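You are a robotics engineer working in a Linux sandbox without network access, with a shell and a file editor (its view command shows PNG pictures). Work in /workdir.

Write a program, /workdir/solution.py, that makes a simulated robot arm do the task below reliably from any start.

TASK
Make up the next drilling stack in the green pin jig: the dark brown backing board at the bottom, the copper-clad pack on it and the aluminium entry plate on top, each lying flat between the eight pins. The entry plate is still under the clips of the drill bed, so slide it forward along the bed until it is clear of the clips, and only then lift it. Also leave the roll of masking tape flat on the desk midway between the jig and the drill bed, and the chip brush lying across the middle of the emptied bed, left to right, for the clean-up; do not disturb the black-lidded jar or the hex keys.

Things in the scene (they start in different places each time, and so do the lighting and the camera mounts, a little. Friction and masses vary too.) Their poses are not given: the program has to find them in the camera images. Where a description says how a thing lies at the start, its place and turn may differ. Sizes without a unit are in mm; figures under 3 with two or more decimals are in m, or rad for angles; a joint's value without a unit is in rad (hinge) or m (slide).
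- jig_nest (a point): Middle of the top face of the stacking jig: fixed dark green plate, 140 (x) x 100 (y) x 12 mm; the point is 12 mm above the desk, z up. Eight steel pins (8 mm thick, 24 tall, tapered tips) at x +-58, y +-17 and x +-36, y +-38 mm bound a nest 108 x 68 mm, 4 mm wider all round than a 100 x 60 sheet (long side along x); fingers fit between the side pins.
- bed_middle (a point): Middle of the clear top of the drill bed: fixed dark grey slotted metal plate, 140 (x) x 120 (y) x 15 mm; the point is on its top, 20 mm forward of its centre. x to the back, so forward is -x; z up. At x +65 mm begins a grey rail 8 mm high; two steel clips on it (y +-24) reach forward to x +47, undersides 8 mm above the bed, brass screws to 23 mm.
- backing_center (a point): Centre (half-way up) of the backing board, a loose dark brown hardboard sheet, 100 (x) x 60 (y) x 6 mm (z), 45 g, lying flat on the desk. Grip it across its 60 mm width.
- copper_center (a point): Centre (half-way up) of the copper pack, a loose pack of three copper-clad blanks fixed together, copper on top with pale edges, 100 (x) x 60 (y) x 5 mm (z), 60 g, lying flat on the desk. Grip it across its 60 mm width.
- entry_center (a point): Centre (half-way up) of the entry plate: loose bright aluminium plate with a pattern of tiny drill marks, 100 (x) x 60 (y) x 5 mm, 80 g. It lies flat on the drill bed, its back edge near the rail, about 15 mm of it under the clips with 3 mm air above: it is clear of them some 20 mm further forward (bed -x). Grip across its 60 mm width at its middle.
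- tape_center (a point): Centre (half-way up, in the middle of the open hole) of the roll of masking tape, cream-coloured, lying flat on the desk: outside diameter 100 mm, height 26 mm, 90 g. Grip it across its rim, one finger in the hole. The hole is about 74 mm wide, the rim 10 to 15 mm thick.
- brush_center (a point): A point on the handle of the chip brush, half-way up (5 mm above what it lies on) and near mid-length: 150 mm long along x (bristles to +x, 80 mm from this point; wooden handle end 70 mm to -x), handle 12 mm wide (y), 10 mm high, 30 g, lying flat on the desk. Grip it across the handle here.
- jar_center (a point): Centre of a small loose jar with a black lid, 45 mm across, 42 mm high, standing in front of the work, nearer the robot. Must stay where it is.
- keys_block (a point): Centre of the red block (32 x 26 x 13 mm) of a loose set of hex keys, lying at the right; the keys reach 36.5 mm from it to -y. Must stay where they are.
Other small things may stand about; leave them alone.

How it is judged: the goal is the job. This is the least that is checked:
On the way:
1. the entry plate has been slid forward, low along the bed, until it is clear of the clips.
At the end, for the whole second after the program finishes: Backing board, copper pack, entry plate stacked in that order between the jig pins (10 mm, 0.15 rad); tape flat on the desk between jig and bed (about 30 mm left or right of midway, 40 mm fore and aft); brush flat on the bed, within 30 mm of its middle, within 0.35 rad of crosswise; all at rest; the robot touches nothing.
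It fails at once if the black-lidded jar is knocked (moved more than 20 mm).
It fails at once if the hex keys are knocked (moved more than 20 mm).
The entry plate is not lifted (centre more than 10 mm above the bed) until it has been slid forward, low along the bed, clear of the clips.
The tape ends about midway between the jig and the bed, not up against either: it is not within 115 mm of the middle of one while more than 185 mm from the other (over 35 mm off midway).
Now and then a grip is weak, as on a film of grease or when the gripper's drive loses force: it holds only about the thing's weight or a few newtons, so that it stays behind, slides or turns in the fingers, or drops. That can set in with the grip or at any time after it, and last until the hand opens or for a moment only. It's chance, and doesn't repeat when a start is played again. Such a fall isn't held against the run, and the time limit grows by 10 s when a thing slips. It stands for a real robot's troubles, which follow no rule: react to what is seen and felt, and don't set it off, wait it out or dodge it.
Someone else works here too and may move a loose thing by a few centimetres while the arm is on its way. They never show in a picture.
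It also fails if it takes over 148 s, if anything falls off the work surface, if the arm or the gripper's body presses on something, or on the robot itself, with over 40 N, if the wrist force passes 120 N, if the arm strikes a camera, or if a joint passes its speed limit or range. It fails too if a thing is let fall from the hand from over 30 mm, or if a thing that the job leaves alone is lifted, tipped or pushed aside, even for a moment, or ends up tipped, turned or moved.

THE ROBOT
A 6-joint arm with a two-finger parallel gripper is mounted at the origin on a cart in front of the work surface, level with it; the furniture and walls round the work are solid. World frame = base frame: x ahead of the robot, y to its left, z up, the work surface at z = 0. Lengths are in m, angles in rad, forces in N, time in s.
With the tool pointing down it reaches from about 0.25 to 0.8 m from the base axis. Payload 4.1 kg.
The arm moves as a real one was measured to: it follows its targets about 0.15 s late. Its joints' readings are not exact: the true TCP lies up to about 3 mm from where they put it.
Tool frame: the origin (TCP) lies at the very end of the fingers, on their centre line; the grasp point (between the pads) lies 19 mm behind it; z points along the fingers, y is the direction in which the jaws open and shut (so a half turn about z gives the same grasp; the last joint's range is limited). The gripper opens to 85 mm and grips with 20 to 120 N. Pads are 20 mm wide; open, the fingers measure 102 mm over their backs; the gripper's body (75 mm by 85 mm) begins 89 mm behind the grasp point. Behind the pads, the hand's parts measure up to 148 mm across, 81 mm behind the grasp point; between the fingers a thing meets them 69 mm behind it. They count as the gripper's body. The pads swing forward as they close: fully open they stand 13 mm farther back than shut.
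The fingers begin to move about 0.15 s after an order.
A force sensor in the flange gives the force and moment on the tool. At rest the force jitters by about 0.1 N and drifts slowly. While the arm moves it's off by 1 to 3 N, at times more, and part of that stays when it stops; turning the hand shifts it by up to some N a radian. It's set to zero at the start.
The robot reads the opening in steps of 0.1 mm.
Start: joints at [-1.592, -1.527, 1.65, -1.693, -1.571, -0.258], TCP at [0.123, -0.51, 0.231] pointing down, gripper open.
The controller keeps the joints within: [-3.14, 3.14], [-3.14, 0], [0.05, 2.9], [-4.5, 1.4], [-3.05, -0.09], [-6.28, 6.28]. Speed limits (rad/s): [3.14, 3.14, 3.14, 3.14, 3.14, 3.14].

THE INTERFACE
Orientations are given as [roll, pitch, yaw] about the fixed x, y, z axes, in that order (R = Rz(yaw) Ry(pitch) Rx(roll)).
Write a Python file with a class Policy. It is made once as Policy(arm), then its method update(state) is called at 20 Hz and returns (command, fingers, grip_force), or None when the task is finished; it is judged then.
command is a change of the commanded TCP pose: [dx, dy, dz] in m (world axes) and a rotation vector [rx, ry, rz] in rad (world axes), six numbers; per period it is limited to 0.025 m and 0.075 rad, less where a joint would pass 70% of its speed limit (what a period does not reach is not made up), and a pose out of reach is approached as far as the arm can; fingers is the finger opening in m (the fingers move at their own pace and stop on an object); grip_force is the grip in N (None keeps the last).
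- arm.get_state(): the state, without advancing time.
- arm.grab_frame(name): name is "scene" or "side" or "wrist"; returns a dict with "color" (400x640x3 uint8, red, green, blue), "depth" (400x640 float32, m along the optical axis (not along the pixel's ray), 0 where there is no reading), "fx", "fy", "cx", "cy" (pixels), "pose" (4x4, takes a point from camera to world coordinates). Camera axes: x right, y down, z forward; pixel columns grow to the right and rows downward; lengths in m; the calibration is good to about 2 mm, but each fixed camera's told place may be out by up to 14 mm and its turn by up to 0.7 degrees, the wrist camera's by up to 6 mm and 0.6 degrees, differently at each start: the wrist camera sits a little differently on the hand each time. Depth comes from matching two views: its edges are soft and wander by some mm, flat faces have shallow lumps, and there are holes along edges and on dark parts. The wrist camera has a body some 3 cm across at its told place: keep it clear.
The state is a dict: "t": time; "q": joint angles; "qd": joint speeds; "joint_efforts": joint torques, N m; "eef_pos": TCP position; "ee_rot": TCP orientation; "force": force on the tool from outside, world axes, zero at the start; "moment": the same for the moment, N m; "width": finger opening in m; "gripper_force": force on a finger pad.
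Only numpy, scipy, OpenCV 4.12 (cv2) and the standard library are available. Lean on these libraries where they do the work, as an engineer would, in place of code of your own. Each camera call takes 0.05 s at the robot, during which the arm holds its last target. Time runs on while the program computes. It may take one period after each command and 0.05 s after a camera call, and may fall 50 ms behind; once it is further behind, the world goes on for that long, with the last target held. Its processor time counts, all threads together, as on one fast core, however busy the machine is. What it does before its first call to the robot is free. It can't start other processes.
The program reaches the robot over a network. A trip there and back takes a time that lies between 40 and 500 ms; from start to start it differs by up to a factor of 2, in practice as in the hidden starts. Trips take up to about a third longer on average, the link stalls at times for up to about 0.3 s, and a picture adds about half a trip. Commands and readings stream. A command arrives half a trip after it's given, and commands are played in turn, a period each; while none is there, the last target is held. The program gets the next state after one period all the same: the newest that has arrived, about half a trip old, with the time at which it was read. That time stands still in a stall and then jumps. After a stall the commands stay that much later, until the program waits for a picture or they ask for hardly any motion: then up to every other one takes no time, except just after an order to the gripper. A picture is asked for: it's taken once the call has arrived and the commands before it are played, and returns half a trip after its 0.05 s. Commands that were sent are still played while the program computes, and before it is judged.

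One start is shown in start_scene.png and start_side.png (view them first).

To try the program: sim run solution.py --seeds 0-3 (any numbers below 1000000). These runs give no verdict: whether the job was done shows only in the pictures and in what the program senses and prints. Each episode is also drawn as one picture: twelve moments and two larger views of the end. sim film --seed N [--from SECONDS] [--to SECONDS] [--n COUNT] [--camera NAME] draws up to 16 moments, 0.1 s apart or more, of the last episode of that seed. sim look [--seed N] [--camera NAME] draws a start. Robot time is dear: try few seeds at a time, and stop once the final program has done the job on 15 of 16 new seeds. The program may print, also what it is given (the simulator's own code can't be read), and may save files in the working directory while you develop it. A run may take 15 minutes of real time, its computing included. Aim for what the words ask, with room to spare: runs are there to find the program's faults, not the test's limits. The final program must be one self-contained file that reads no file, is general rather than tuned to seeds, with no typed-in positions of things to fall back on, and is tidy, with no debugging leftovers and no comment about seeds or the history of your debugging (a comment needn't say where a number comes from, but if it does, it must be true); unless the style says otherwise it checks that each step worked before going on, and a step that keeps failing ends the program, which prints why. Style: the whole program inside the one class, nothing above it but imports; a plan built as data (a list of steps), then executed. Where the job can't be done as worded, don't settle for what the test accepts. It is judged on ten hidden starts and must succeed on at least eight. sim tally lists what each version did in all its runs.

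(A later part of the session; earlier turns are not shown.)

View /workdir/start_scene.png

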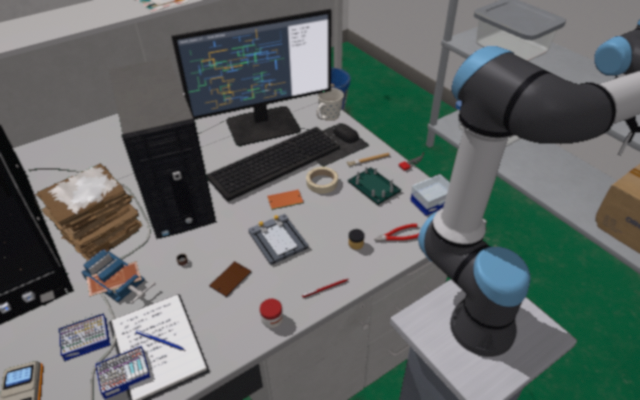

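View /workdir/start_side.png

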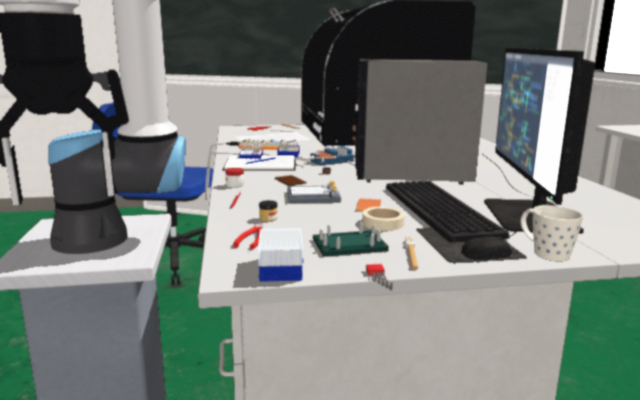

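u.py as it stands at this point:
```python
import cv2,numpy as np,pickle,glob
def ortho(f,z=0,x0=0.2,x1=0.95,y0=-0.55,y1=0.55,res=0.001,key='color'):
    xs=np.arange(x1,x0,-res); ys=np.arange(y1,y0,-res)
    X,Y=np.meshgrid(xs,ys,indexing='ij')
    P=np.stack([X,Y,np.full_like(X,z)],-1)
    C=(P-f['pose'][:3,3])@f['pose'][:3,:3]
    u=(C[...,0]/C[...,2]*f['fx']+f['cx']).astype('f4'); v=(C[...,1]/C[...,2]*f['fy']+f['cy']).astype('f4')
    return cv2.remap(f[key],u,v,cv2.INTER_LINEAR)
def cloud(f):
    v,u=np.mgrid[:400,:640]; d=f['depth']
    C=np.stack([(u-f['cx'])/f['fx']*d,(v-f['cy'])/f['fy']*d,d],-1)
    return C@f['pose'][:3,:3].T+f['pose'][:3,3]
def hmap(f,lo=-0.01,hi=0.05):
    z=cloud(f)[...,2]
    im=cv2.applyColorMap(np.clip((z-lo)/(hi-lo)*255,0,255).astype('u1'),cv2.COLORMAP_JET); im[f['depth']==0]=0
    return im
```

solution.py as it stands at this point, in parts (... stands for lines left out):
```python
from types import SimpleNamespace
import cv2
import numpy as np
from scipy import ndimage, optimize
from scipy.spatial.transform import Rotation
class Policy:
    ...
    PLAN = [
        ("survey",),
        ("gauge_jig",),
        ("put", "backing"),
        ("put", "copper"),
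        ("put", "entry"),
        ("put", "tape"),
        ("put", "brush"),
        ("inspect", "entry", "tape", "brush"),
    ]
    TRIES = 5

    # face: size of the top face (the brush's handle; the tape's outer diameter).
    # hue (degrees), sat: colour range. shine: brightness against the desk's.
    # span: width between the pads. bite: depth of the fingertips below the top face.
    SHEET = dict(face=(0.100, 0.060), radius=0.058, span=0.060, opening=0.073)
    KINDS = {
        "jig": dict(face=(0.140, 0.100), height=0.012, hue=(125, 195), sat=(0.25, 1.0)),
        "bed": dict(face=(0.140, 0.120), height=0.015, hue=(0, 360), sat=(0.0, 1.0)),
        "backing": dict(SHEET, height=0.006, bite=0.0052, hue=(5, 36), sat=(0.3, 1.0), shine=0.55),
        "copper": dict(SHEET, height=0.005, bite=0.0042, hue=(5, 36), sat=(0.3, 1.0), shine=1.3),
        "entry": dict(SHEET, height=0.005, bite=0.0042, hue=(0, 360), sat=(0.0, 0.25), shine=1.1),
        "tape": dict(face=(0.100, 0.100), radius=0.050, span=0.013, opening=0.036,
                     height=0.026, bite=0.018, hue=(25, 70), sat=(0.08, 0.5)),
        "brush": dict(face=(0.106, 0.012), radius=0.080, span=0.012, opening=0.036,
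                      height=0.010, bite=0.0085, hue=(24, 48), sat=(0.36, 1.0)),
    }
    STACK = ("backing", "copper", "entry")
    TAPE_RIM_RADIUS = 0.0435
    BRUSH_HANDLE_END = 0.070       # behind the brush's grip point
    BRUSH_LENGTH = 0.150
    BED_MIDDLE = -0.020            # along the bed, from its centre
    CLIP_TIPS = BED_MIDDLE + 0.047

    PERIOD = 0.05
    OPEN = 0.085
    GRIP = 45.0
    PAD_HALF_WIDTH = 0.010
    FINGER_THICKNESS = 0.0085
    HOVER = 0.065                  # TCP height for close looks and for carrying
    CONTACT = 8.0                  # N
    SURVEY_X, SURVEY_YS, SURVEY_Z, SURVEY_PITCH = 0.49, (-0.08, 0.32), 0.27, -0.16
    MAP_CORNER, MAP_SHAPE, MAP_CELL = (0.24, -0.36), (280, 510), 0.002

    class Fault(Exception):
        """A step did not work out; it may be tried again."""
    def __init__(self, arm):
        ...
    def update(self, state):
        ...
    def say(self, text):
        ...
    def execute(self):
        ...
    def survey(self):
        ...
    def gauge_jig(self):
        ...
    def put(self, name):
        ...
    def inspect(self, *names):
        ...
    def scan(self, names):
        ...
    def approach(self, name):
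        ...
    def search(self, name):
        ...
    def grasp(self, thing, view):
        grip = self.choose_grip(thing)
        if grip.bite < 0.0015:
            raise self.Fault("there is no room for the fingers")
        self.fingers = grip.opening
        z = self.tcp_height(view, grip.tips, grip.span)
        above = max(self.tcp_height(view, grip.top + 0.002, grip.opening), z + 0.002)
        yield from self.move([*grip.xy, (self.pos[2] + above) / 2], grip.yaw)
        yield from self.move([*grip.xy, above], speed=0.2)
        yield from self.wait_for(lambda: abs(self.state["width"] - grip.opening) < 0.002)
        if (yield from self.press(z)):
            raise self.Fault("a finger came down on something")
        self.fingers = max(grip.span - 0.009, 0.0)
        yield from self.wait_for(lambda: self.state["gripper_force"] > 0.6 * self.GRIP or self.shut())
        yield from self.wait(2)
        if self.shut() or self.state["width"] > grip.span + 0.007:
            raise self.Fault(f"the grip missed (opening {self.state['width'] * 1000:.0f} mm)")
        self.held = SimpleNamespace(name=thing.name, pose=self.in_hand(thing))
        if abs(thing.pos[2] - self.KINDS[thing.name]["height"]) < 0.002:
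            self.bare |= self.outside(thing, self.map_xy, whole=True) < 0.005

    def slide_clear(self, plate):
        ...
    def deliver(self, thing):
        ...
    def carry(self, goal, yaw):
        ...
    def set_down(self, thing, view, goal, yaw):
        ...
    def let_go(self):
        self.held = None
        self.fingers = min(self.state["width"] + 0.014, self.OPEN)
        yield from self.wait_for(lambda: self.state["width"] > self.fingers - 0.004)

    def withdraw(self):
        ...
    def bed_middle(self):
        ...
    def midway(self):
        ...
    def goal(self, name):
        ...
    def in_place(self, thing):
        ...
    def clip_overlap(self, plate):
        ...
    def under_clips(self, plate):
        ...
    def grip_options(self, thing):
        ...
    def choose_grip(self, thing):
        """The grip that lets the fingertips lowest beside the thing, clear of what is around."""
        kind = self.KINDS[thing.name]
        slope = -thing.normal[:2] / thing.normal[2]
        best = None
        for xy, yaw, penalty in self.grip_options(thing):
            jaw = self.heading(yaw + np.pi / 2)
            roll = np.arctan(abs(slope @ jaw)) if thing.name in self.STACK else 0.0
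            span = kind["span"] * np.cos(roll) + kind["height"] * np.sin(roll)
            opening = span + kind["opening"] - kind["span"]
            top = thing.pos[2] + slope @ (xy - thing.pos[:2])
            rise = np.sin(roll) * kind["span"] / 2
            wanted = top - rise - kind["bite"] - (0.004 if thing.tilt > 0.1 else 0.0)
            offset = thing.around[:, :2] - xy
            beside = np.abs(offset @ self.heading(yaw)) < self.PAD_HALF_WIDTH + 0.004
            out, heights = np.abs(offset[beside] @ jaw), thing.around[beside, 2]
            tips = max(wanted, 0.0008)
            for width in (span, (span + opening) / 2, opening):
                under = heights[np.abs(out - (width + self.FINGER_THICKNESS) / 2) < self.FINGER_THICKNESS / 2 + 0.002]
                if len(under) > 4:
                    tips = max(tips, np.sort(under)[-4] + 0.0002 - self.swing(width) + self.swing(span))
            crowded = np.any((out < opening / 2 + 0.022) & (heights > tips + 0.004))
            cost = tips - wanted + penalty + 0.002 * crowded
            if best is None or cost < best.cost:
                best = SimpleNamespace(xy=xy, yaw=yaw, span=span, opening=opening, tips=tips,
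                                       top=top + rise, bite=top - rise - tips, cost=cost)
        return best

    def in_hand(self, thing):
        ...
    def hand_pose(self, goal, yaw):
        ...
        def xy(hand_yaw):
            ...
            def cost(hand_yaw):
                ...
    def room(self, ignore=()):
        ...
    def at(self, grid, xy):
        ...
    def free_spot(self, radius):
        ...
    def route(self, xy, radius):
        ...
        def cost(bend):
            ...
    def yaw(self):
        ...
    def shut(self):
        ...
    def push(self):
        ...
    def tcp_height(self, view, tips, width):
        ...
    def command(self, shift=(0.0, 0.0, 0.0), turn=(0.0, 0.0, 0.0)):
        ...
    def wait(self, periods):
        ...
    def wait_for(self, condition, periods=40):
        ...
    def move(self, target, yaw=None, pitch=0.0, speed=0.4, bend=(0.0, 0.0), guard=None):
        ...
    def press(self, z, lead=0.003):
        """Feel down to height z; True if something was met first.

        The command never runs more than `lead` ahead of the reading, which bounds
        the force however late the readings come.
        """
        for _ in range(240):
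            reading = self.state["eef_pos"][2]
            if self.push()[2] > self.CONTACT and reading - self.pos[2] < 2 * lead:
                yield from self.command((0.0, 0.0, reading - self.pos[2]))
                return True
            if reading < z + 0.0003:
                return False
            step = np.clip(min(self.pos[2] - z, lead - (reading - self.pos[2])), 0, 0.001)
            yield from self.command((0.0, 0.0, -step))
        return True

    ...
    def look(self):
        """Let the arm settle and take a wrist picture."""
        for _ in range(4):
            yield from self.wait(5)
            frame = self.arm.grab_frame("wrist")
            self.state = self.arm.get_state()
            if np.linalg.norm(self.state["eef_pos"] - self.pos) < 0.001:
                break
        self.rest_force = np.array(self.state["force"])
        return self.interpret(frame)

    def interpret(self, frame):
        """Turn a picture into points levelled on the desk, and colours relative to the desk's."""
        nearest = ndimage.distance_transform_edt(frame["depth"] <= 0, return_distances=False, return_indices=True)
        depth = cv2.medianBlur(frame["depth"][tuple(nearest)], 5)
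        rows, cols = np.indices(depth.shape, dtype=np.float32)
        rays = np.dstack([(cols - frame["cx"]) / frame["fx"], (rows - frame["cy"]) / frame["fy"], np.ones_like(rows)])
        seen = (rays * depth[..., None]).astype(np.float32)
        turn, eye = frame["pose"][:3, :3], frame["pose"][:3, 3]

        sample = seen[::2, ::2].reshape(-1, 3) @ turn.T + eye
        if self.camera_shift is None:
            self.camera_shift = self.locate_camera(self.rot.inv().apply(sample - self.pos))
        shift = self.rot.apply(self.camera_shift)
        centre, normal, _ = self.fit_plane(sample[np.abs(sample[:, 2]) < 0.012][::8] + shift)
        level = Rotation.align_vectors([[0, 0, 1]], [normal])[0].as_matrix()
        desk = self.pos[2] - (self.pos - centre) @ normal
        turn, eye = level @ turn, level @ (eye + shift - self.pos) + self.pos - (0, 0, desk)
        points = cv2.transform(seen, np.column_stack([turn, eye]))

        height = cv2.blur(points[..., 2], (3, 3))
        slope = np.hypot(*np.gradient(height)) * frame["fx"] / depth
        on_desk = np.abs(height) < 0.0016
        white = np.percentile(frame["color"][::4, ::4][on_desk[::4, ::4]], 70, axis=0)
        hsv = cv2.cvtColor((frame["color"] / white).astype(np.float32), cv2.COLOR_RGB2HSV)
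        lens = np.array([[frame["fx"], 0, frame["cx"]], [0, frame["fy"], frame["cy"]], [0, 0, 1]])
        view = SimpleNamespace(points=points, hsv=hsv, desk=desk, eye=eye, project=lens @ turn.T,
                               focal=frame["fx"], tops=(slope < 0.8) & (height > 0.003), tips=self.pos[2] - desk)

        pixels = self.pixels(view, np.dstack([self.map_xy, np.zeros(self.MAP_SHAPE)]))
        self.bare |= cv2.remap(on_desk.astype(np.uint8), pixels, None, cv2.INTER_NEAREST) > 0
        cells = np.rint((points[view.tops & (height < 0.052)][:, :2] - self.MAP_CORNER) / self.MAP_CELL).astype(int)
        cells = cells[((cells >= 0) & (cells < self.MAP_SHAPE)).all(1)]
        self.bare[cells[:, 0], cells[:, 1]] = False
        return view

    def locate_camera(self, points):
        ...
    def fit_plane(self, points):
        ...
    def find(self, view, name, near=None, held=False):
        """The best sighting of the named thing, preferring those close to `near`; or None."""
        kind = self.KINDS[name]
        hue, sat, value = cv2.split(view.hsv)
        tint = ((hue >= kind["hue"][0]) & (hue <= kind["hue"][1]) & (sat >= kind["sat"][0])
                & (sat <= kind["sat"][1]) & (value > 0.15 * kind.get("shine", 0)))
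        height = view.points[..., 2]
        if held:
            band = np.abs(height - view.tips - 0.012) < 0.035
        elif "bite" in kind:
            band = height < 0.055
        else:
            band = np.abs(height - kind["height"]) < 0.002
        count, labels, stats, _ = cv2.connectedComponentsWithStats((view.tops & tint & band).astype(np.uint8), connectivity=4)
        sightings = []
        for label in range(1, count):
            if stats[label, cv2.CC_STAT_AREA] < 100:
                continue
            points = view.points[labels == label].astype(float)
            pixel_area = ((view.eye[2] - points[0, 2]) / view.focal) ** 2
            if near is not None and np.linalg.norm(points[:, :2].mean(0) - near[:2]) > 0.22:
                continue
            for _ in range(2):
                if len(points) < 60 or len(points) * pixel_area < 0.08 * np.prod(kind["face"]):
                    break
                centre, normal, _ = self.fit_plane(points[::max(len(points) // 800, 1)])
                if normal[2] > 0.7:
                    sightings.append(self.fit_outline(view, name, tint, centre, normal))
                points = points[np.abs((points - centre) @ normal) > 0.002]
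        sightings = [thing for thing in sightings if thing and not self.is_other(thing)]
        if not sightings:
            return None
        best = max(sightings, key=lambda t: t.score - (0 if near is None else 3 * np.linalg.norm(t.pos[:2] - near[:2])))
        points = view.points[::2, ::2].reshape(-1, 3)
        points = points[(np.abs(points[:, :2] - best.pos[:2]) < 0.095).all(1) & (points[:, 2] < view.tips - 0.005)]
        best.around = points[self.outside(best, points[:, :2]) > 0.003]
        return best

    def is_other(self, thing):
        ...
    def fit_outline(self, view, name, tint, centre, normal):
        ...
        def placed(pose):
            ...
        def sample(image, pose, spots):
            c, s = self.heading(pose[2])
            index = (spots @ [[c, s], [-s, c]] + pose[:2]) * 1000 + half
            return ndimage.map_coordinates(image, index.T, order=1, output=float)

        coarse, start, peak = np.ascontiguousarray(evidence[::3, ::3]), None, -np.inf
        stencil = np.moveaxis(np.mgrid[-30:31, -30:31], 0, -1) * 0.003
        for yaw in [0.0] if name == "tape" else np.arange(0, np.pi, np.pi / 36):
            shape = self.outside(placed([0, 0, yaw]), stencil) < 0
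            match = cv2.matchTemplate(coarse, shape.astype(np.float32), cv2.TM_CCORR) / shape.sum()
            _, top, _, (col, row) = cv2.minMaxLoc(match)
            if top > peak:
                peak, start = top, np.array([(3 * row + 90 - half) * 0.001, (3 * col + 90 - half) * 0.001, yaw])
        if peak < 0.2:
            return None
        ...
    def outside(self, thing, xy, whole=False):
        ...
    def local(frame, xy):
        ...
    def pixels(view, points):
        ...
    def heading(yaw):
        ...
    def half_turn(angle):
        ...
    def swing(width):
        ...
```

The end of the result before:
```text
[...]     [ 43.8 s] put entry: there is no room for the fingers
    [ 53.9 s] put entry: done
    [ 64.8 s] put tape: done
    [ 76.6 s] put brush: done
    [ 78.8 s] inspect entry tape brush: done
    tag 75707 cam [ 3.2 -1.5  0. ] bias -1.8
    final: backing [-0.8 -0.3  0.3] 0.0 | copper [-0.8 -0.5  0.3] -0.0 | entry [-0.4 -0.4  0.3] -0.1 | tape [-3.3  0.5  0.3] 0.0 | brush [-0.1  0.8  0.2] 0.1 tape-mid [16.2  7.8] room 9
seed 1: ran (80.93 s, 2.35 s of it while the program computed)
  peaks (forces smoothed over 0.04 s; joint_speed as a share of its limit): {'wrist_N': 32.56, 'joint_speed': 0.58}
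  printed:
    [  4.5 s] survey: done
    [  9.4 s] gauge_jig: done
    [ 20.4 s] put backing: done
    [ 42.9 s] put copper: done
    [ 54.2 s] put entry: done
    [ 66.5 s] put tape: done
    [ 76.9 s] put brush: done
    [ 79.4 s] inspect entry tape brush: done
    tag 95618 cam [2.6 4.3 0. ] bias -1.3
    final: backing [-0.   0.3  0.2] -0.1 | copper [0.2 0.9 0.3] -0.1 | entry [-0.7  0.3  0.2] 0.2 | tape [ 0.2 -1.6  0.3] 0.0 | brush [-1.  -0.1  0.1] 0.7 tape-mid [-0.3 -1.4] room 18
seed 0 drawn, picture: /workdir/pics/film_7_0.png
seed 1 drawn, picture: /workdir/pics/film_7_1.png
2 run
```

```bash
cd /workdir; cat d/r75707.txt; cat > lg.py <<'E'
import pickle,sys,numpy as np
np.set_printoptions(precision=1,suppress=True,linewidth=200)
fr,log,b=pickle.load(open(f'd/r{sys.argv[1]}.pkl','rb'))
for st,p,w in log[::int(sys.argv[4]) if len(sys.argv)>4 else 1]:
    if float(sys.argv[2])<=st['t']<=float(sys.argv[3]): print('%.2f'%st['t'],p*1e3,st['eef_pos']*1e3,st['force'],'w %.1f %.1f gf %.1f'%(w*1e3,st['width']*1e3,st['gripper_force']))
E
python3 lg.py 75707 21 42 4
```

View /workdir/pics/film_7_0.png

```text
  2.2 #0 jig [474.1 -22.9  12.4] 3.1 t0.1 s0.89
  2.2 #0 bed [473.5 271.8  15.5] 84.3 t0.2 s0.33
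  2.2 #0 backing [661.6 214.8   6.1] -70.0 t0.1 s0.88
  2.2 #0 copper NONE
  2.2 #0 entry [474.3 266.6  20.3] -4.7 t0.1 s0.83
  2.2 #0 tape [635.7  27.3  26.1] -0.0 t0.1 s0.75
  2.2 #0 brush [ 626.6 -173.4    9.9] 102.9 t0.0 s0.80
  4.5 #1 jig [478.5 -21.4  12.4] 3.8 t0.1 s0.85
  4.5 #1 bed [484.8 261.5  15.4] -5.7 t0.0 s0.39
  4.5 #1 backing [666.1 215.5   6.2] -69.9 t0.1 s0.93
  4.5 #1 copper [504.1 474.1   5.2] 76.0 t0.1 s0.94
  4.5 #1 entry [478.3 267.4  20.2] -5.5 t0.2 s0.78
  4.5 #1 tape [640.2  29.3  26.1] 0.0 t0.2 s0.82
  4.5 #1 brush NONE
  4.5 >> survey: done
  6.9 #2 jig [475.7 -22.9  12.4] 3.8 t0.0 s0.89
  9.7 >> gauge_jig: done
 11.7 #3 backing [666.5 213.3   6.2] -70.3 t0.0 s0.98
      grip off [  5.4 -15.1] yaw -1.23 tips 1.0 bite 5.2
      gripped w 56.2 f 48.2 push [-0.5  0.1  8. ]
 16.3 #4 backing* [476.5 -22.1  74. ] 4.1 t0.4 s0.86
 19.4 #5 backing [474.9 -23.2  18.3] 3.8 t0.0 s0.92
 19.4 >> put backing: done
 22.1 #6 copper [506.9 473.4   5.2] 76.0 t0.0 s0.97
      grip off [-1.9 -7.8] yaw -1.81 tips 1.0 bite 4.2
      gripped w 56.1 f 48.4 push [ 0.2 -0.2  7.6]
 28.1 #7 copper* [476.1 -21.7  73. ] 3.9 t0.5 s0.93
 42.1 #8 copper [474.9 -23.5  23.3] 3.8 t0.1 s0.98
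 42.1 >> put copper: done
 43.8 #9 entry [477.9 267.5  20.3] -5.0 t0.0 s0.81
 43.8 #9 bed [485.5 262.   15.4] -6.1 t0.0 s0.36
      grip off [-15.6   5.4] yaw -0.09 tips 20.2 bite 0.1
 43.8 >> put entry: there is no room for the fingers
 44.7 #10 entry [477.6 267.7  20.3] -5.0 t0.0 s0.81
 44.7 #10 bed [485.3 262.2  15.4] -6.3 t0.0 s0.37
      grip off [0. 0.] yaw -0.09 tips 16.1 bite 4.2
      gripped w 56.2 f 46.3 push [-1.6  0.2 11.4]
 48.1 #11 entry [450.6 271.5  20.3] -4.9 t0.0 s0.87
 51.2 #12 entry* [475.2 -22.7  73. ] 3.9 t0.1 s0.85
 53.9 #13 entry [475.3 -23.4  28.3] 3.7 t0.0 s0.82
 53.9 >> put entry: done
 55.4 #14 tape [639.9  26.2  26.2] 0.0 t0.0 s0.72
      grip off [  0.  -43.5] yaw 0.00 tips 8.2 bite 18.0
      gripped w 11.5 f 43.5 push [-2.8 -3.3  2.5]
 61.2 #15 tape* [489.8 126.   81.8] 0.0 t0.3 s0.60
 64.8 #16 tape [486.7 128.5  26.3] 2.8 t0.0 s0.71
 64.8 >> put tape: done
 67.4 #17 brush [ 625.8 -176.1   10.1] 103.5 t0.0 s0.90
      grip off [0. 0.] yaw 1.81 tips 1.6 bite 8.5
      gripped w 8.0 f 46.3 push [ 0.1 -0.1  2.9]
 73.5 #18 brush* [464.7 263.6  72.5] 83.7 t0.1 s0.79
 76.6 #19 brush [465.4 265.1  25.2] 83.8 t0.0 s0.90
 76.6 >> put brush: done
 78.8 #20 entry [477.4 -23.2  28.2] 3.9 t0.0 s0.83
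 78.8 #20 tape [486.4 128.7  26.2] 1.2 t0.0 s0.76
 78.8 #20 brush [465.3 263.9  25.1] 84.1 t0.0 s0.84
 78.8 >> inspect entry tape brush: done
21.15 [502.5 413.4  65. ] [501.3 332.4  65.2] [0.2 0.5 0.5] w 73.0 73.0 gf 0.0
21.36 [503.5 451.7  65. ] [502.6 392.9  65.2] [0.9 0.1 1.1] w 73.0 73.0 gf 0.0
21.55 [504.1 471.6  65. ] [503.4 435.7  65.1] [0.8 0.4 0.2] w 73.0 73.0 gf 0.0
21.76 [504.1 474.1  65. ] [503.9 464.4  65. ] [ 2.9 -0.1  0.5] w 73.0 73.0 gf 0.0
21.96 [504.2 473.7  63.4] [504.1 473.2  64.9] [ 3.  -0.8 -0.1] w 73.0 73.0 gf 0.0
22.41 [504.8 467.3  38.4] [504.1 474.1  65. ] [ 3.  -1.4 -0.1] w 73.0 73.0 gf 0.0
22.61 [504.9 465.7  26. ] [504.5 472.7  59.1] [ 1.7 -1.   1.6] w 73.0 73.0 gf 0.0
22.81 [504.9 465.7   1. ] [504.7 467.1  37.9] [ 2.5 -1.  -0.4] w 73.0 73.0 gf 0.0
23.01 [504.9 465.7  -0.6] [505.1 465.9  21.6] [ 1.9 -0.5  0.8] w 73.0 73.0 gf 0.0
23.21 [504.9 465.7  -0.6] [504.8 465.6   2.4] [ 2.5 -0.7 -0.1] w 73.0 73.0 gf 0.0
23.41 [504.9 465.7  -3.2] [504.9 465.6  -0.4] [ 2.7 -1.   0.5] w 73.0 73.0 gf 0.0
23.60 [504.9 465.7  -3.2] [504.9 465.6  -2.5] [ 3.2 -1.2  0.2] w 73.0 73.0 gf 0.0
23.81 [504.9 465.7  -3.2] [504.9 465.6  -3.2] [ 2.7 -1.4  0.4] w 51.0 73.0 gf 0.0
24.01 [504.9 465.7  -3.2] [505.1 465.7  -3. ] [-2.9 -5.1 22.9] w 51.0 57.5 gf 30.7
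24.06 [504.9 465.7   8.6] [505.4 466.   -2.3] [ 2.9 -1.8  7.6] w 51.0 56.1 gf 48.4
24.40 [504.9 465.7  45.1] [505.4 466.   -2.3] [ 2.9 -1.8  8.2] w 51.0 56.1 gf 48.4
24.59 [504.9 465.7  65. ] [504.7 465.5   0.8] [ 3.1 -0.9 -1. ] w 51.0 56.1 gf 47.7
24.80 [508. 460.  65.] [505.  465.7  29.5] [ 2.2 -1.  -0.9] w 51.0 56.1 gf 47.7
25.01 [516.5 443.3  65. ] [505.2 465.8  59.1] [ 2.4 -1.7  0. ] w 51.0 56.1 gf 47.7
25.21 [528.9 416.4  65. ] [506.6 462.7  64.6] [ 2.6 -0.7 -0.3] w 51.0 56.1 gf 47.7
25.41 [542.8 380.5  65. ] [513.  450.1  64.9] [ 2.   0.8 -0.8] w 51.0 56.1 gf 47.7
25.60 [555.5 337.4  65. ] [523.5 428.3  64.9] [ 2.3 -0.8 -1.2] w 51.0 56.1 gf 47.7
25.81 [564.5 289.2  65. ] [537.6 394.7  64.9] [ 0.8  0.1 -0.6] w 51.0 56.1 gf 47.7
26.01 [567.9 237.9  65. ] [550.9 354.3  65. ] [-0.6  0.3 -0.2] w 51.0 56.1 gf 47.7
26.21 [564.8 186.1  65. ] [561.5 307.9  65. ] [-1.1  0.2 -1.5] w 51.0 56.1 gf 47.7
26.40 [555.5 136.   65. ] [567.1 259.8  65. ] [-1.  -0.7 -0.4] w 51.0 56.1 gf 47.7
26.59 [541.3  89.9  65. ] [567.  210.3  65. ] [-4.   0.4  0.3] w 51.0 56.1 gf 47.7
26.81 [524.5  49.7  65. ] [559.7 155.   65. ] [-5.6 -0.7 -1.3] w 51.0 56.1 gf 47.7
26.92 [507.8  17.3  65. ] [553.5 128.6  65. ] [-5.1 -0.1 -1.1] w 51.0 56.1 gf 47.7
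27.21 [494.1  -6.1  65. ] [531.3  64.8  65. ] [-7.1 -2.4 -0.5] w 51.0 56.1 gf 47.7
27.41 [485.7 -19.4  65. ] [514.4  29.4  65. ] [-7.2 -3.2 -0.5] w 51.0 56.1 gf 47.7
27.61 [483.7 -22.4  65. ] [499.4   2.5  65. ] [-7.2 -3.4 -0.2] w 51.0 56.1 gf 47.7
27.80 [483.7 -22.4  65. ] [489.1 -14.1  65. ] [-7.4 -3.4 -0.5] w 51.0 56.1 gf 47.7
28.34 [483.3 -23.6  57. ] [483.7 -22.4  64.9] [-7.5 -3.5 -0.2] w 51.0 56.1 gf 47.7
28.42 [483.3 -23.6  43.9] [483.7 -22.6  63.9] [-8.  -3.7  0.4] w 51.0 56.1 gf 47.7
28.74 [483.3 -23.6  22.6] [483.2 -23.6  57.1] [-7.7 -3.8 -0.2] w 51.0 56.1 gf 47.7
28.93 [483.3 -23.6  19. ] [483.3 -23.6  53.7] [-7.5 -4.2  0.6] w 51.0 56.1 gf 47.7
29.14 [483.3 -23.6  19. ] [483.4 -23.6  34.2] [-6.9 -4.6 -0.2] w 51.0 56.1 gf 47.7
29.32 [483.3 -23.6  18.3] [483.2 -23.6  21.3] [-7.3 -4.5  0. ] w 51.0 56.1 gf 47.7
29.53 [483.3 -23.6  15.9] [483.2 -23.6  18.9] [-8.  -3.7 -0.5] w 51.0 56.1 gf 47.7
29.73 [483.3 -23.6  15. ] [483.2 -23.6  16.6] [-7.6 -4.  -0.2] w 51.0 56.1 gf 47.7
29.93 [483.3 -23.6  15. ] [483.4 -23.7  15.4] [-8.7 -3.4  5.3] w 51.0 56.1 gf 48.2
30.13 [483.3 -23.6  15. ] [483.5 -23.7  15.3] [-9.1 -3.5  6.1] w 51.0 56.1 gf 48.2
30.34 [483.3 -23.6  15. ] [483.5 -23.7  15.3] [-9.  -3.4  6.5] w 51.0 56.1 gf 48.3
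30.53 [483.3 -23.6  15. ] [483.5 -23.7  15.3] [-9.  -3.4  6.7] w 51.0 56.1 gf 48.3
30.73 [483.3 -23.6  15. ] [483.5 -23.7  15.3] [-8.9 -3.6  6.5] w 51.0 56.1 gf 48.3
30.94 [483.3 -23.6  15. ] [483.5 -23.7  15.3] [-9.2 -3.6  6.5] w 51.0 56.1 gf 48.3
31.13 [483.3 -23.6  15. ] [483.5 -23.7  15.3] [-9.2 -3.5  6.4] w 51.0 56.1 gf 48.3
31.33 [483.3 -23.6  15. ] [483.5 -23.7  15.3] [-8.9 -3.2  6.6] w 51.0 56.1 gf 48.3
31.52 [483.3 -23.6  15. ] [483.5 -23.7  15.3] [-8.9 -3.5  6.3] w 51.0 56.1 gf 48.3
31.73 [483.3 -23.6  15. ] [483.5 -23.7  15.3] [-8.7 -3.3  6.7] w 51.0 56.1 gf 48.3
31.82 [483.3 -23.6  15. ] [483.5 -23.7  15.3] [-8.8 -3.4  6.6] w 51.0 56.1 gf 48.3
32.14 [483.3 -23.6  15. ] [483.5 -23.7  15.3] [-9.  -3.5  6.5] w 51.0 56.1 gf 48.3
32.34 [483.3 -23.6  15. ] [483.5 -23.7  15.3] [-8.9 -3.5  6.4] w 51.0 56.1 gf 48.3
32.54 [483.3 -23.6  15. ] [483.5 -23.7  15.3] [-9.1 -3.2  6.6] w 51.0 56.1 gf 48.3
32.74 [483.3 -23.6  15. ] [483.5 -23.7  15.3] [-8.9 -3.2  6.4] w 51.0 56.1 gf 48.3
32.94 [483.3 -23.6  15. ] [483.5 -23.7  15.3] [-9.  -3.3  6.4] w 51.0 56.1 gf 48.3
33.14 [483.3 -23.6  15. ] [483.5 -23.7  15.3] [-8.9 -3.4  6.5] w 51.0 56.1 gf 48.3
33.33 [483.3 -23.6  15. ] [483.5 -23.8  15.3] [-9.2 -3.4  6.4] w 51.0 56.1 gf 48.3
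33.53 [483.3 -23.6  15. ] [483.5 -23.7  15.3] [-9.  -3.6  6.6] w 51.0 56.1 gf 48.3
33.73 [483.3 -23.6  15. ] [483.5 -23.7  15.3] [-9.  -3.3  6.5] w 51.0 56.1 gf 48.3
33.94 [483.3 -23.6  15. ] [483.5 -23.7  15.3] [-9.2 -3.3  6.3] w 51.0 56.1 gf 48.3
34.13 [483.3 -23.6  15. ] [483.5 -23.7  15.3] [-9.  -3.5  6.4] w 51.0 56.1 gf 48.3
34.34 [483.3 -23.6  15. ] [483.5 -23.7  15.3] [-8.7 -3.3  6.7] w 51.0 56.1 gf 48.3
34.54 [483.3 -23.6  15. ] [483.5 -23.7  15.3] [-9.  -3.2  6.8] w 51.0 56.1 gf 48.3
34.74 [483.3 -23.6  15. ] [483.5 -23.7  15.3] [-8.9 -3.3  6.7] w 51.0 56.1 gf 48.3
34.94 [483.3 -23.6  15. ] [483.5 -23.7  15.3] [-8.9 -3.5  6.3] w 51.0 56.1 gf 48.3
35.13 [483.3 -23.6  15. ] [483.5 -23.7  15.3] [-8.8 -3.3  6.4] w 51.0 56.1 gf 48.3
35.34 [483.3 -23.6  15. ] [483.5 -23.7  15.3] [-9.  -3.5  6.7] w 51.0 56.1 gf 48.3
35.54 [483.3 -23.6  15. ] [483.5 -23.7  15.3] [-9.  -3.5  6.5] w 51.0 56.1 gf 48.3
35.73 [483.3 -23.6  15. ] [483.5 -23.7  15.3] [-8.8 -3.6  6.9] w 51.0 56.1 gf 48.3
35.94 [483.3 -23.6  15. ] [483.5 -23.7  15.3] [-9.1 -3.8  6.4] w 51.0 56.1 gf 48.3
36.12 [483.3 -23.6  15. ] [483.5 -23.7  15.3] [-8.8 -3.6  6.5] w 51.0 56.1 gf 48.3
36.34 [483.3 -23.6  15. ] [483.5 -23.7  15.3] [-8.9 -3.4  6.5] w 51.0 56.1 gf 48.3
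36.54 [483.3 -23.6  15. ] [483.5 -23.7  15.3] [-9.3 -3.3  6.3] w 51.0 56.1 gf 48.3
36.74 [483.3 -23.6  15. ] [483.5 -23.7  15.3] [-9.1 -3.4  6.5] w 51.0 56.1 gf 48.3
36.94 [483.3 -23.6  15. ] [483.5 -23.7  15.3] [-8.7 -3.4  6.6] w 51.0 56.1 gf 48.3
37.14 [483.3 -23.6  15. ] [483.5 -23.7  15.3] [-9.  -3.5  6.8] w 51.0 56.1 gf 48.3
37.33 [483.3 -23.6  15. ] [483.5 -23.7  15.3] [-9.1 -3.4  6.5] w 51.0 56.1 gf 48.3
37.54 [483.3 -23.6  15. ] [483.5 -23.7  15.3] [-8.9 -3.6  6.4] w 51.0 56.1 gf 48.3
37.74 [483.3 -23.6  15. ] [483.5 -23.7  15.3] [-9.2 -3.6  6.6] w 51.0 56.1 gf 48.3
37.93 [483.3 -23.6  15. ] [483.5 -23.7  15.3] [-9.1 -3.6  6.4] w 51.0 56.1 gf 48.3
38.14 [483.3 -23.6  15. ] [483.5 -23.7  15.3] [-9.2 -3.6  6.5] w 51.0 56.1 gf 48.3
38.34 [483.3 -23.6  15. ] [483.5 -23.7  15.3] [-8.9 -3.7  6.7] w 51.0 56.1 gf 48.3
38.54 [483.3 -23.6  15. ] [483.5 -23.7  15.3] [-8.7 -3.6  6.4] w 51.0 56.1 gf 48.3
38.74 [483.3 -23.6  15. ] [483.5 -23.7  15.3] [-9.2 -3.5  6.5] w 51.0 56.1 gf 48.3
38.93 [483.3 -23.6  15. ] [483.5 -23.7  15.3] [-9.1 -3.5  6.3] w 51.0 56.1 gf 48.3
39.14 [483.3 -23.6  15. ] [483.5 -23.7  15.3] [-8.9 -3.3  6.8] w 51.0 56.1 gf 48.3
39.34 [483.3 -23.6  15. ] [483.5 -23.7  15.3] [-8.8 -3.6  6.6] w 51.0 56.1 gf 48.3
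39.54 [483.3 -23.6  15. ] [483.5 -23.7  15.3] [-9.1 -3.7  6.7] w 51.0 56.1 gf 48.3
39.74 [483.3 -23.6  15. ] [483.5 -23.7  15.3] [-8.8 -3.4  6.5] w 51.0 56.1 gf 48.3
39.94 [483.3 -23.6  15. ] [483.5 -23.7  15.3] [-8.9 -3.3  6.4] w 51.0 56.1 gf 48.3
40.14 [483.3 -23.6  15. ] [483.5 -23.7  15.3] [-8.8 -3.6  6.6] w 51.0 56.1 gf 48.3
40.33 [483.3 -23.6  15. ] [483.5 -23.7  15.3] [-9.  -3.7  6.6] w 51.0 56.1 gf 48.3
40.54 [483.3 -23.6  15. ] [483.5 -23.7  15.3] [-9.2 -3.6  6.6] w 51.0 56.1 gf 48.3
40.73 [483.3 -23.6  15. ] [483.5 -23.7  15.3] [-9.  -3.6  6.7] w 51.0 56.1 gf 48.3
40.93 [483.3 -23.6  15. ] [483.5 -23.7  15.3] [-9.  -3.4  6.7] w 70.1 56.1 gf 48.3
41.14 [483.3 -23.6  15. ] [483.5 -23.7  15.3] [-9.1 -3.4  6.6] w 70.1 56.1 gf 48.3
41.33 [483.3 -23.6  27.5] [483.3 -23.6  15. ] [-7.6 -3.9  0.4] w 70.1 70.1 gf 0.0
41.54 [483.3 -23.6  59.1] [483.  -23.6  19.4] [-7.7 -4.3 -0.7] w 70.1 70.1 gf 0.0
41.73 [483.3 -23.6  65. ] [483.4 -23.7  44.1] [-7.6 -4.3 -0.1] w 70.1 70.1 gf 0.0
41.94 [483.3 -22.3  65. ] [483.6 -23.7  63. ] [-7.5 -4.7  0.1] w 73.0 70.1 gf 0.0
```

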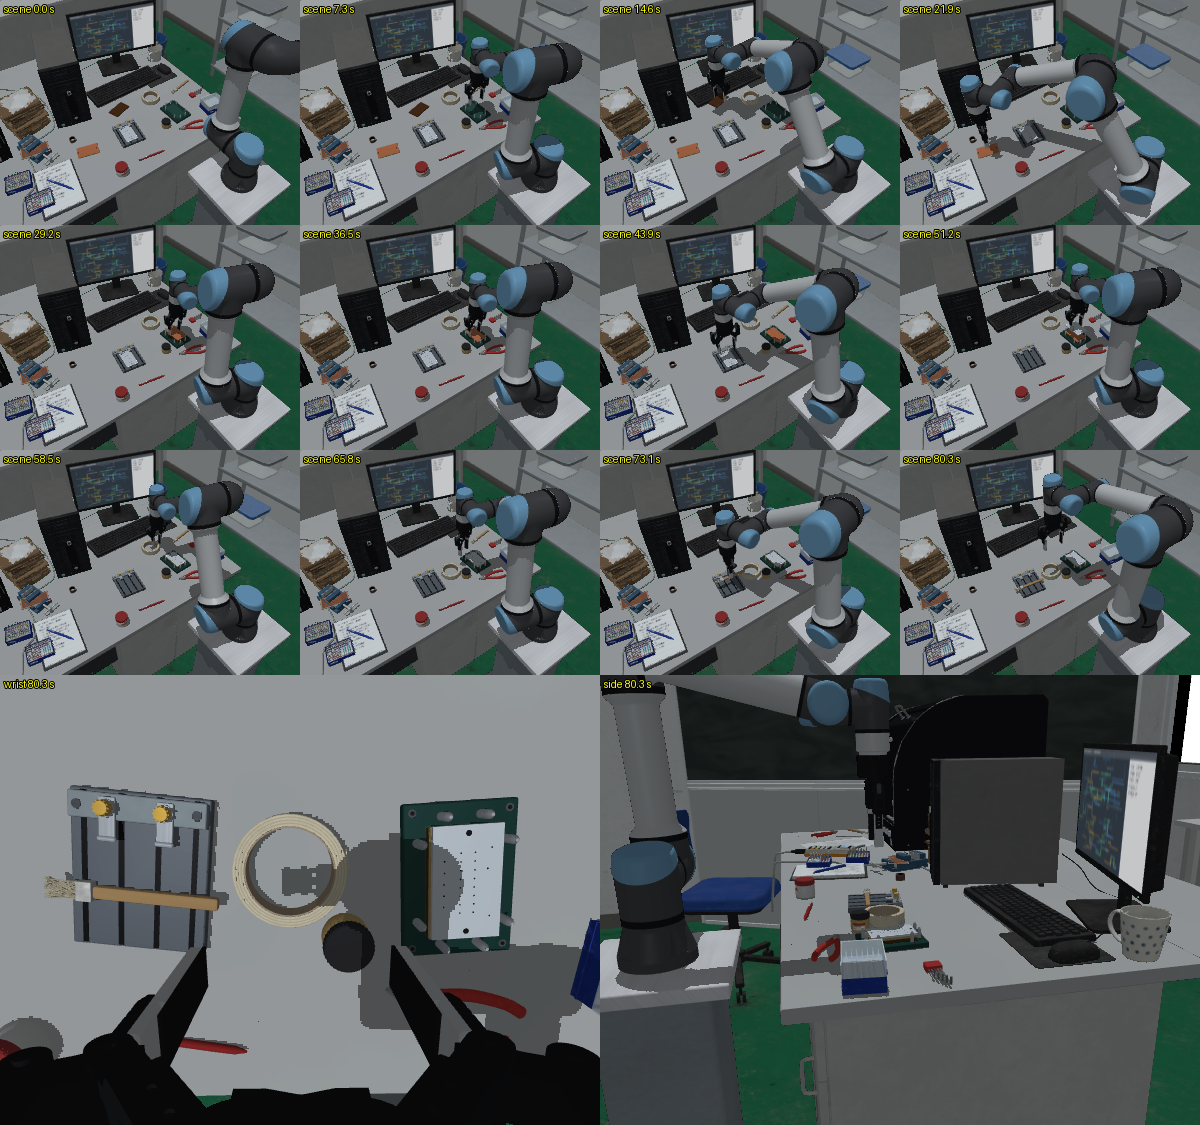

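```bash
cd /workdir; cat > ed.py <<'E'
s=open('solution.py').read()
def rep(a,b):
    global s
    assert s.count(a)==1,(s.count(a),a)
    s=s.replace(a,b)
rep("if reading < z + 0.0003:","if reading < z + 0.0006 and self.pos[2] < z + 1e-6:")
rep("range(240)","range(160)")
rep("    HOVER = 0.065 ","    FLEX = 0.004                   # under GRIP, the opening reads this much less than the thing\n    HOVER = 0.065 ")
rep("z = self.tcp_height(view, grip.tips, grip.span)","z = self.tcp_height(view, grip.tips, grip.span - self.FLEX)")
rep("max(grip.span - 0.009, 0.0)","max(grip.span - 0.012, 0.0)")
rep("grip.span + 0.007","grip.span + 0.005")
rep("- self.swing(width) + self.swing(span))","- self.swing(width) + self.swing(span - self.FLEX))")
rep("bite=0.0052","bite=0.0054")
s=s.replace("bite=0.0042","bite=0.0044")
rep("min(self.state[\"width\"] + 0.014, self.OPEN)","min(self.state[\"width\"] + 0.016, self.OPEN)")
rep('''        points = view.points[::2, ::2].reshape(-1, 3)
        points = points[(np.abs(points[:, :2] - best.pos[:2]) < 0.095).all(1) & (points[:, 2] < view.tips - 0.005)]
''','''        points = view.points[::2, ::2][~view.hand[::2, ::2]]
        points = points[(np.abs(points[:, :2] - best.pos[:2]) < 0.095).all(1)]
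''')
rep('''        view = SimpleNamespace(points=points, hsv=hsv, desk=desk, eye=eye, project=lens @ turn.T,
                               focal=frame["fx"], tops=(slope < 0.8) & (height > 0.003), tips=self.pos[2] - desk)
''','''        tips = self.pos[2] - desk
        hand = cv2.dilate((height > tips - 0.004).astype(np.uint8), np.ones((13, 13), np.uint8)) > 0
        view = SimpleNamespace(points=points, hsv=hsv, desk=desk, eye=eye, project=lens @ turn.T, focal=frame["fx"],
                               tops=(slope < 0.8) & (height > 0.003), tips=tips, hand=hand)
''')
rep('''        for yaw in [0.0] if name == "tape" else np.arange(0, np.pi, np.pi / 36):
''','''        widest = kind.get("turn", np.pi / 2)
        for yaw in np.arange(-widest, widest + 1e-6, np.pi / 36):
''')
rep('''hue=(0, 360), sat=(0.0, 1.0))''','''hue=(0, 360), sat=(0.0, 1.0), turn=0.7)''')
rep('''hue=(25, 70), sat=(0.08, 0.5))''','''hue=(25, 70), sat=(0.08, 0.5), turn=0.0)''')
rep('''    # span: width''','''    # turn: largest yaw worth trying, where less than a quarter turn.
    # span: width''')
rep('''            if np.linalg.norm(self.state["eef_pos"] - self.pos) < 0.001:
                break
''','''            if np.abs(self.state["qd"]).max() < 0.02:
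                break
        # The controller drops what a speed limit cuts off; if it did, go on from where the arm is.
        rot = Rotation.from_euler("xyz", self.state["ee_rot"])
        if np.linalg.norm(self.state["eef_pos"] - self.pos) > 0.002 or (rot * self.rot.inv()).magnitude() > 0.01:
            self.pos, self.rot = np.array(self.state["eef_pos"], float), rot
''')
rep("/ 1.35","/ 1.25")
open('solution.py','w').write(s)
E
python3 ed.py
cat > off2.py <<'E'
from u import *
import sys
from scipy.spatial.transform import Rotation as R
from solution import Policy
np.set_printoptions(precision=1,suppress=True)
def load(tag):
    fr,log,b=pickle.load(open(f'd/r{tag}.pkl','rb')); p=Policy(None); vs=[]
    for f in fr:
        p.pos=f['pos'];p.rot=R.from_quat(f['rot']); vs.append(p.interpret(f))
    return p,fr,vs,log
if __name__=='__main__':
  for tag in sys.argv[1:]:
    p,fr,vs,log=load(tag)
    for n in ('jig','bed'): p.known[n]=p.find(vs[0],n) or p.find(vs[1],n)
    for i,(f,v) in enumerate(zip(fr,vs)):
        p.pos=f['pos'];p.rot=R.from_quat(f['rot'])
        for n in ('backing','copper','entry','tape','brush'):
            o=p.find(v,n)
            if o and np.linalg.norm(o.pos[:2]-p.pos[:2])<.06:
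                g=p.choose_grip(o); print(i,n,o.pos*1e3,(g.xy-o.pos[:2])*1e3,'%.1f %.1f'%(g.tips*1e3,g.bite*1e3))
    qd=np.array([s['qd'] for s,_,_ in log]); k=np.unravel_index(abs(qd).argmax(),qd.shape); print(abs(qd).max(0),log[k[0]][0]['t'])
    for f in fr:
        s=min((s for s,_,_ in log if s['t']>=f['t']),key=lambda s:s['t']); print('%.3f'%abs(s['qd']).max(),end=' ')
E
python3 off2.py 75707 95618
```

```text
1 entry [478.3 267.4  20.2] [0. 0.] 15.8 4.4
3 backing [666.5 213.3   6.2] [0. 0.] 0.8 5.4
5 backing [474.9 -23.2  18.3] [0. 0.] 12.9 5.4
6 copper [506.9 473.4   5.2] [0. 0.] 0.8 4.4
8 backing [474.9 -23.5  23.3] [0. 0.] 17.9 5.4
8 copper [474.9 -23.5  23.3] [0. 0.] 18.9 4.4
9 entry [477.9 267.5  20.3] [0. 0.] 15.8 4.4
10 entry [477.6 267.7  20.3] [0. 0.] 15.9 4.4
11 entry [450.6 271.5  20.3] [0. 0.] 15.9 4.4
13 entry [475.2 -23.4  28.3] [0. 0.] 23.9 4.4
14 tape [639.9  26.2  26.2] [  0.  -43.5] 8.2 18.0
16 tape [486.7 128.5  26.3] [  0.  -43.5] 8.2 18.0
17 brush [ 625.8 -176.1   10.1] [0. 0.] 1.6 8.5
18 entry [503.1 267.8  15.4] [-1.3 -7.9] 22.8 -7.6
19 brush [465.4 265.1  25.2] [0. 0.] 16.7 8.5
20 tape [486.4 128.7  26.2] [  0.  -43.5] 8.2 18.0
[1.1 0.7 0.9 0.5 0.2 2. ] 20.75
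0.001 0.001 0.002 0.004 0.003 0.006 0.007 0.005 0.002 0.001 0.001 0.001 0.002 0.003 0.004 0.001 0.005 0.005 0.001 0.004 
Traceback (most recent call last):
  File "/workdir/off2.py", line 23, in <module>
    s=min((s for s,_,_ in log if s['t']>=f['t']),key=lambda s:s['t']); print('%.3f'%abs(s['qd']).max(),end=' ')
ValueError: min() iterable argument is empty
```

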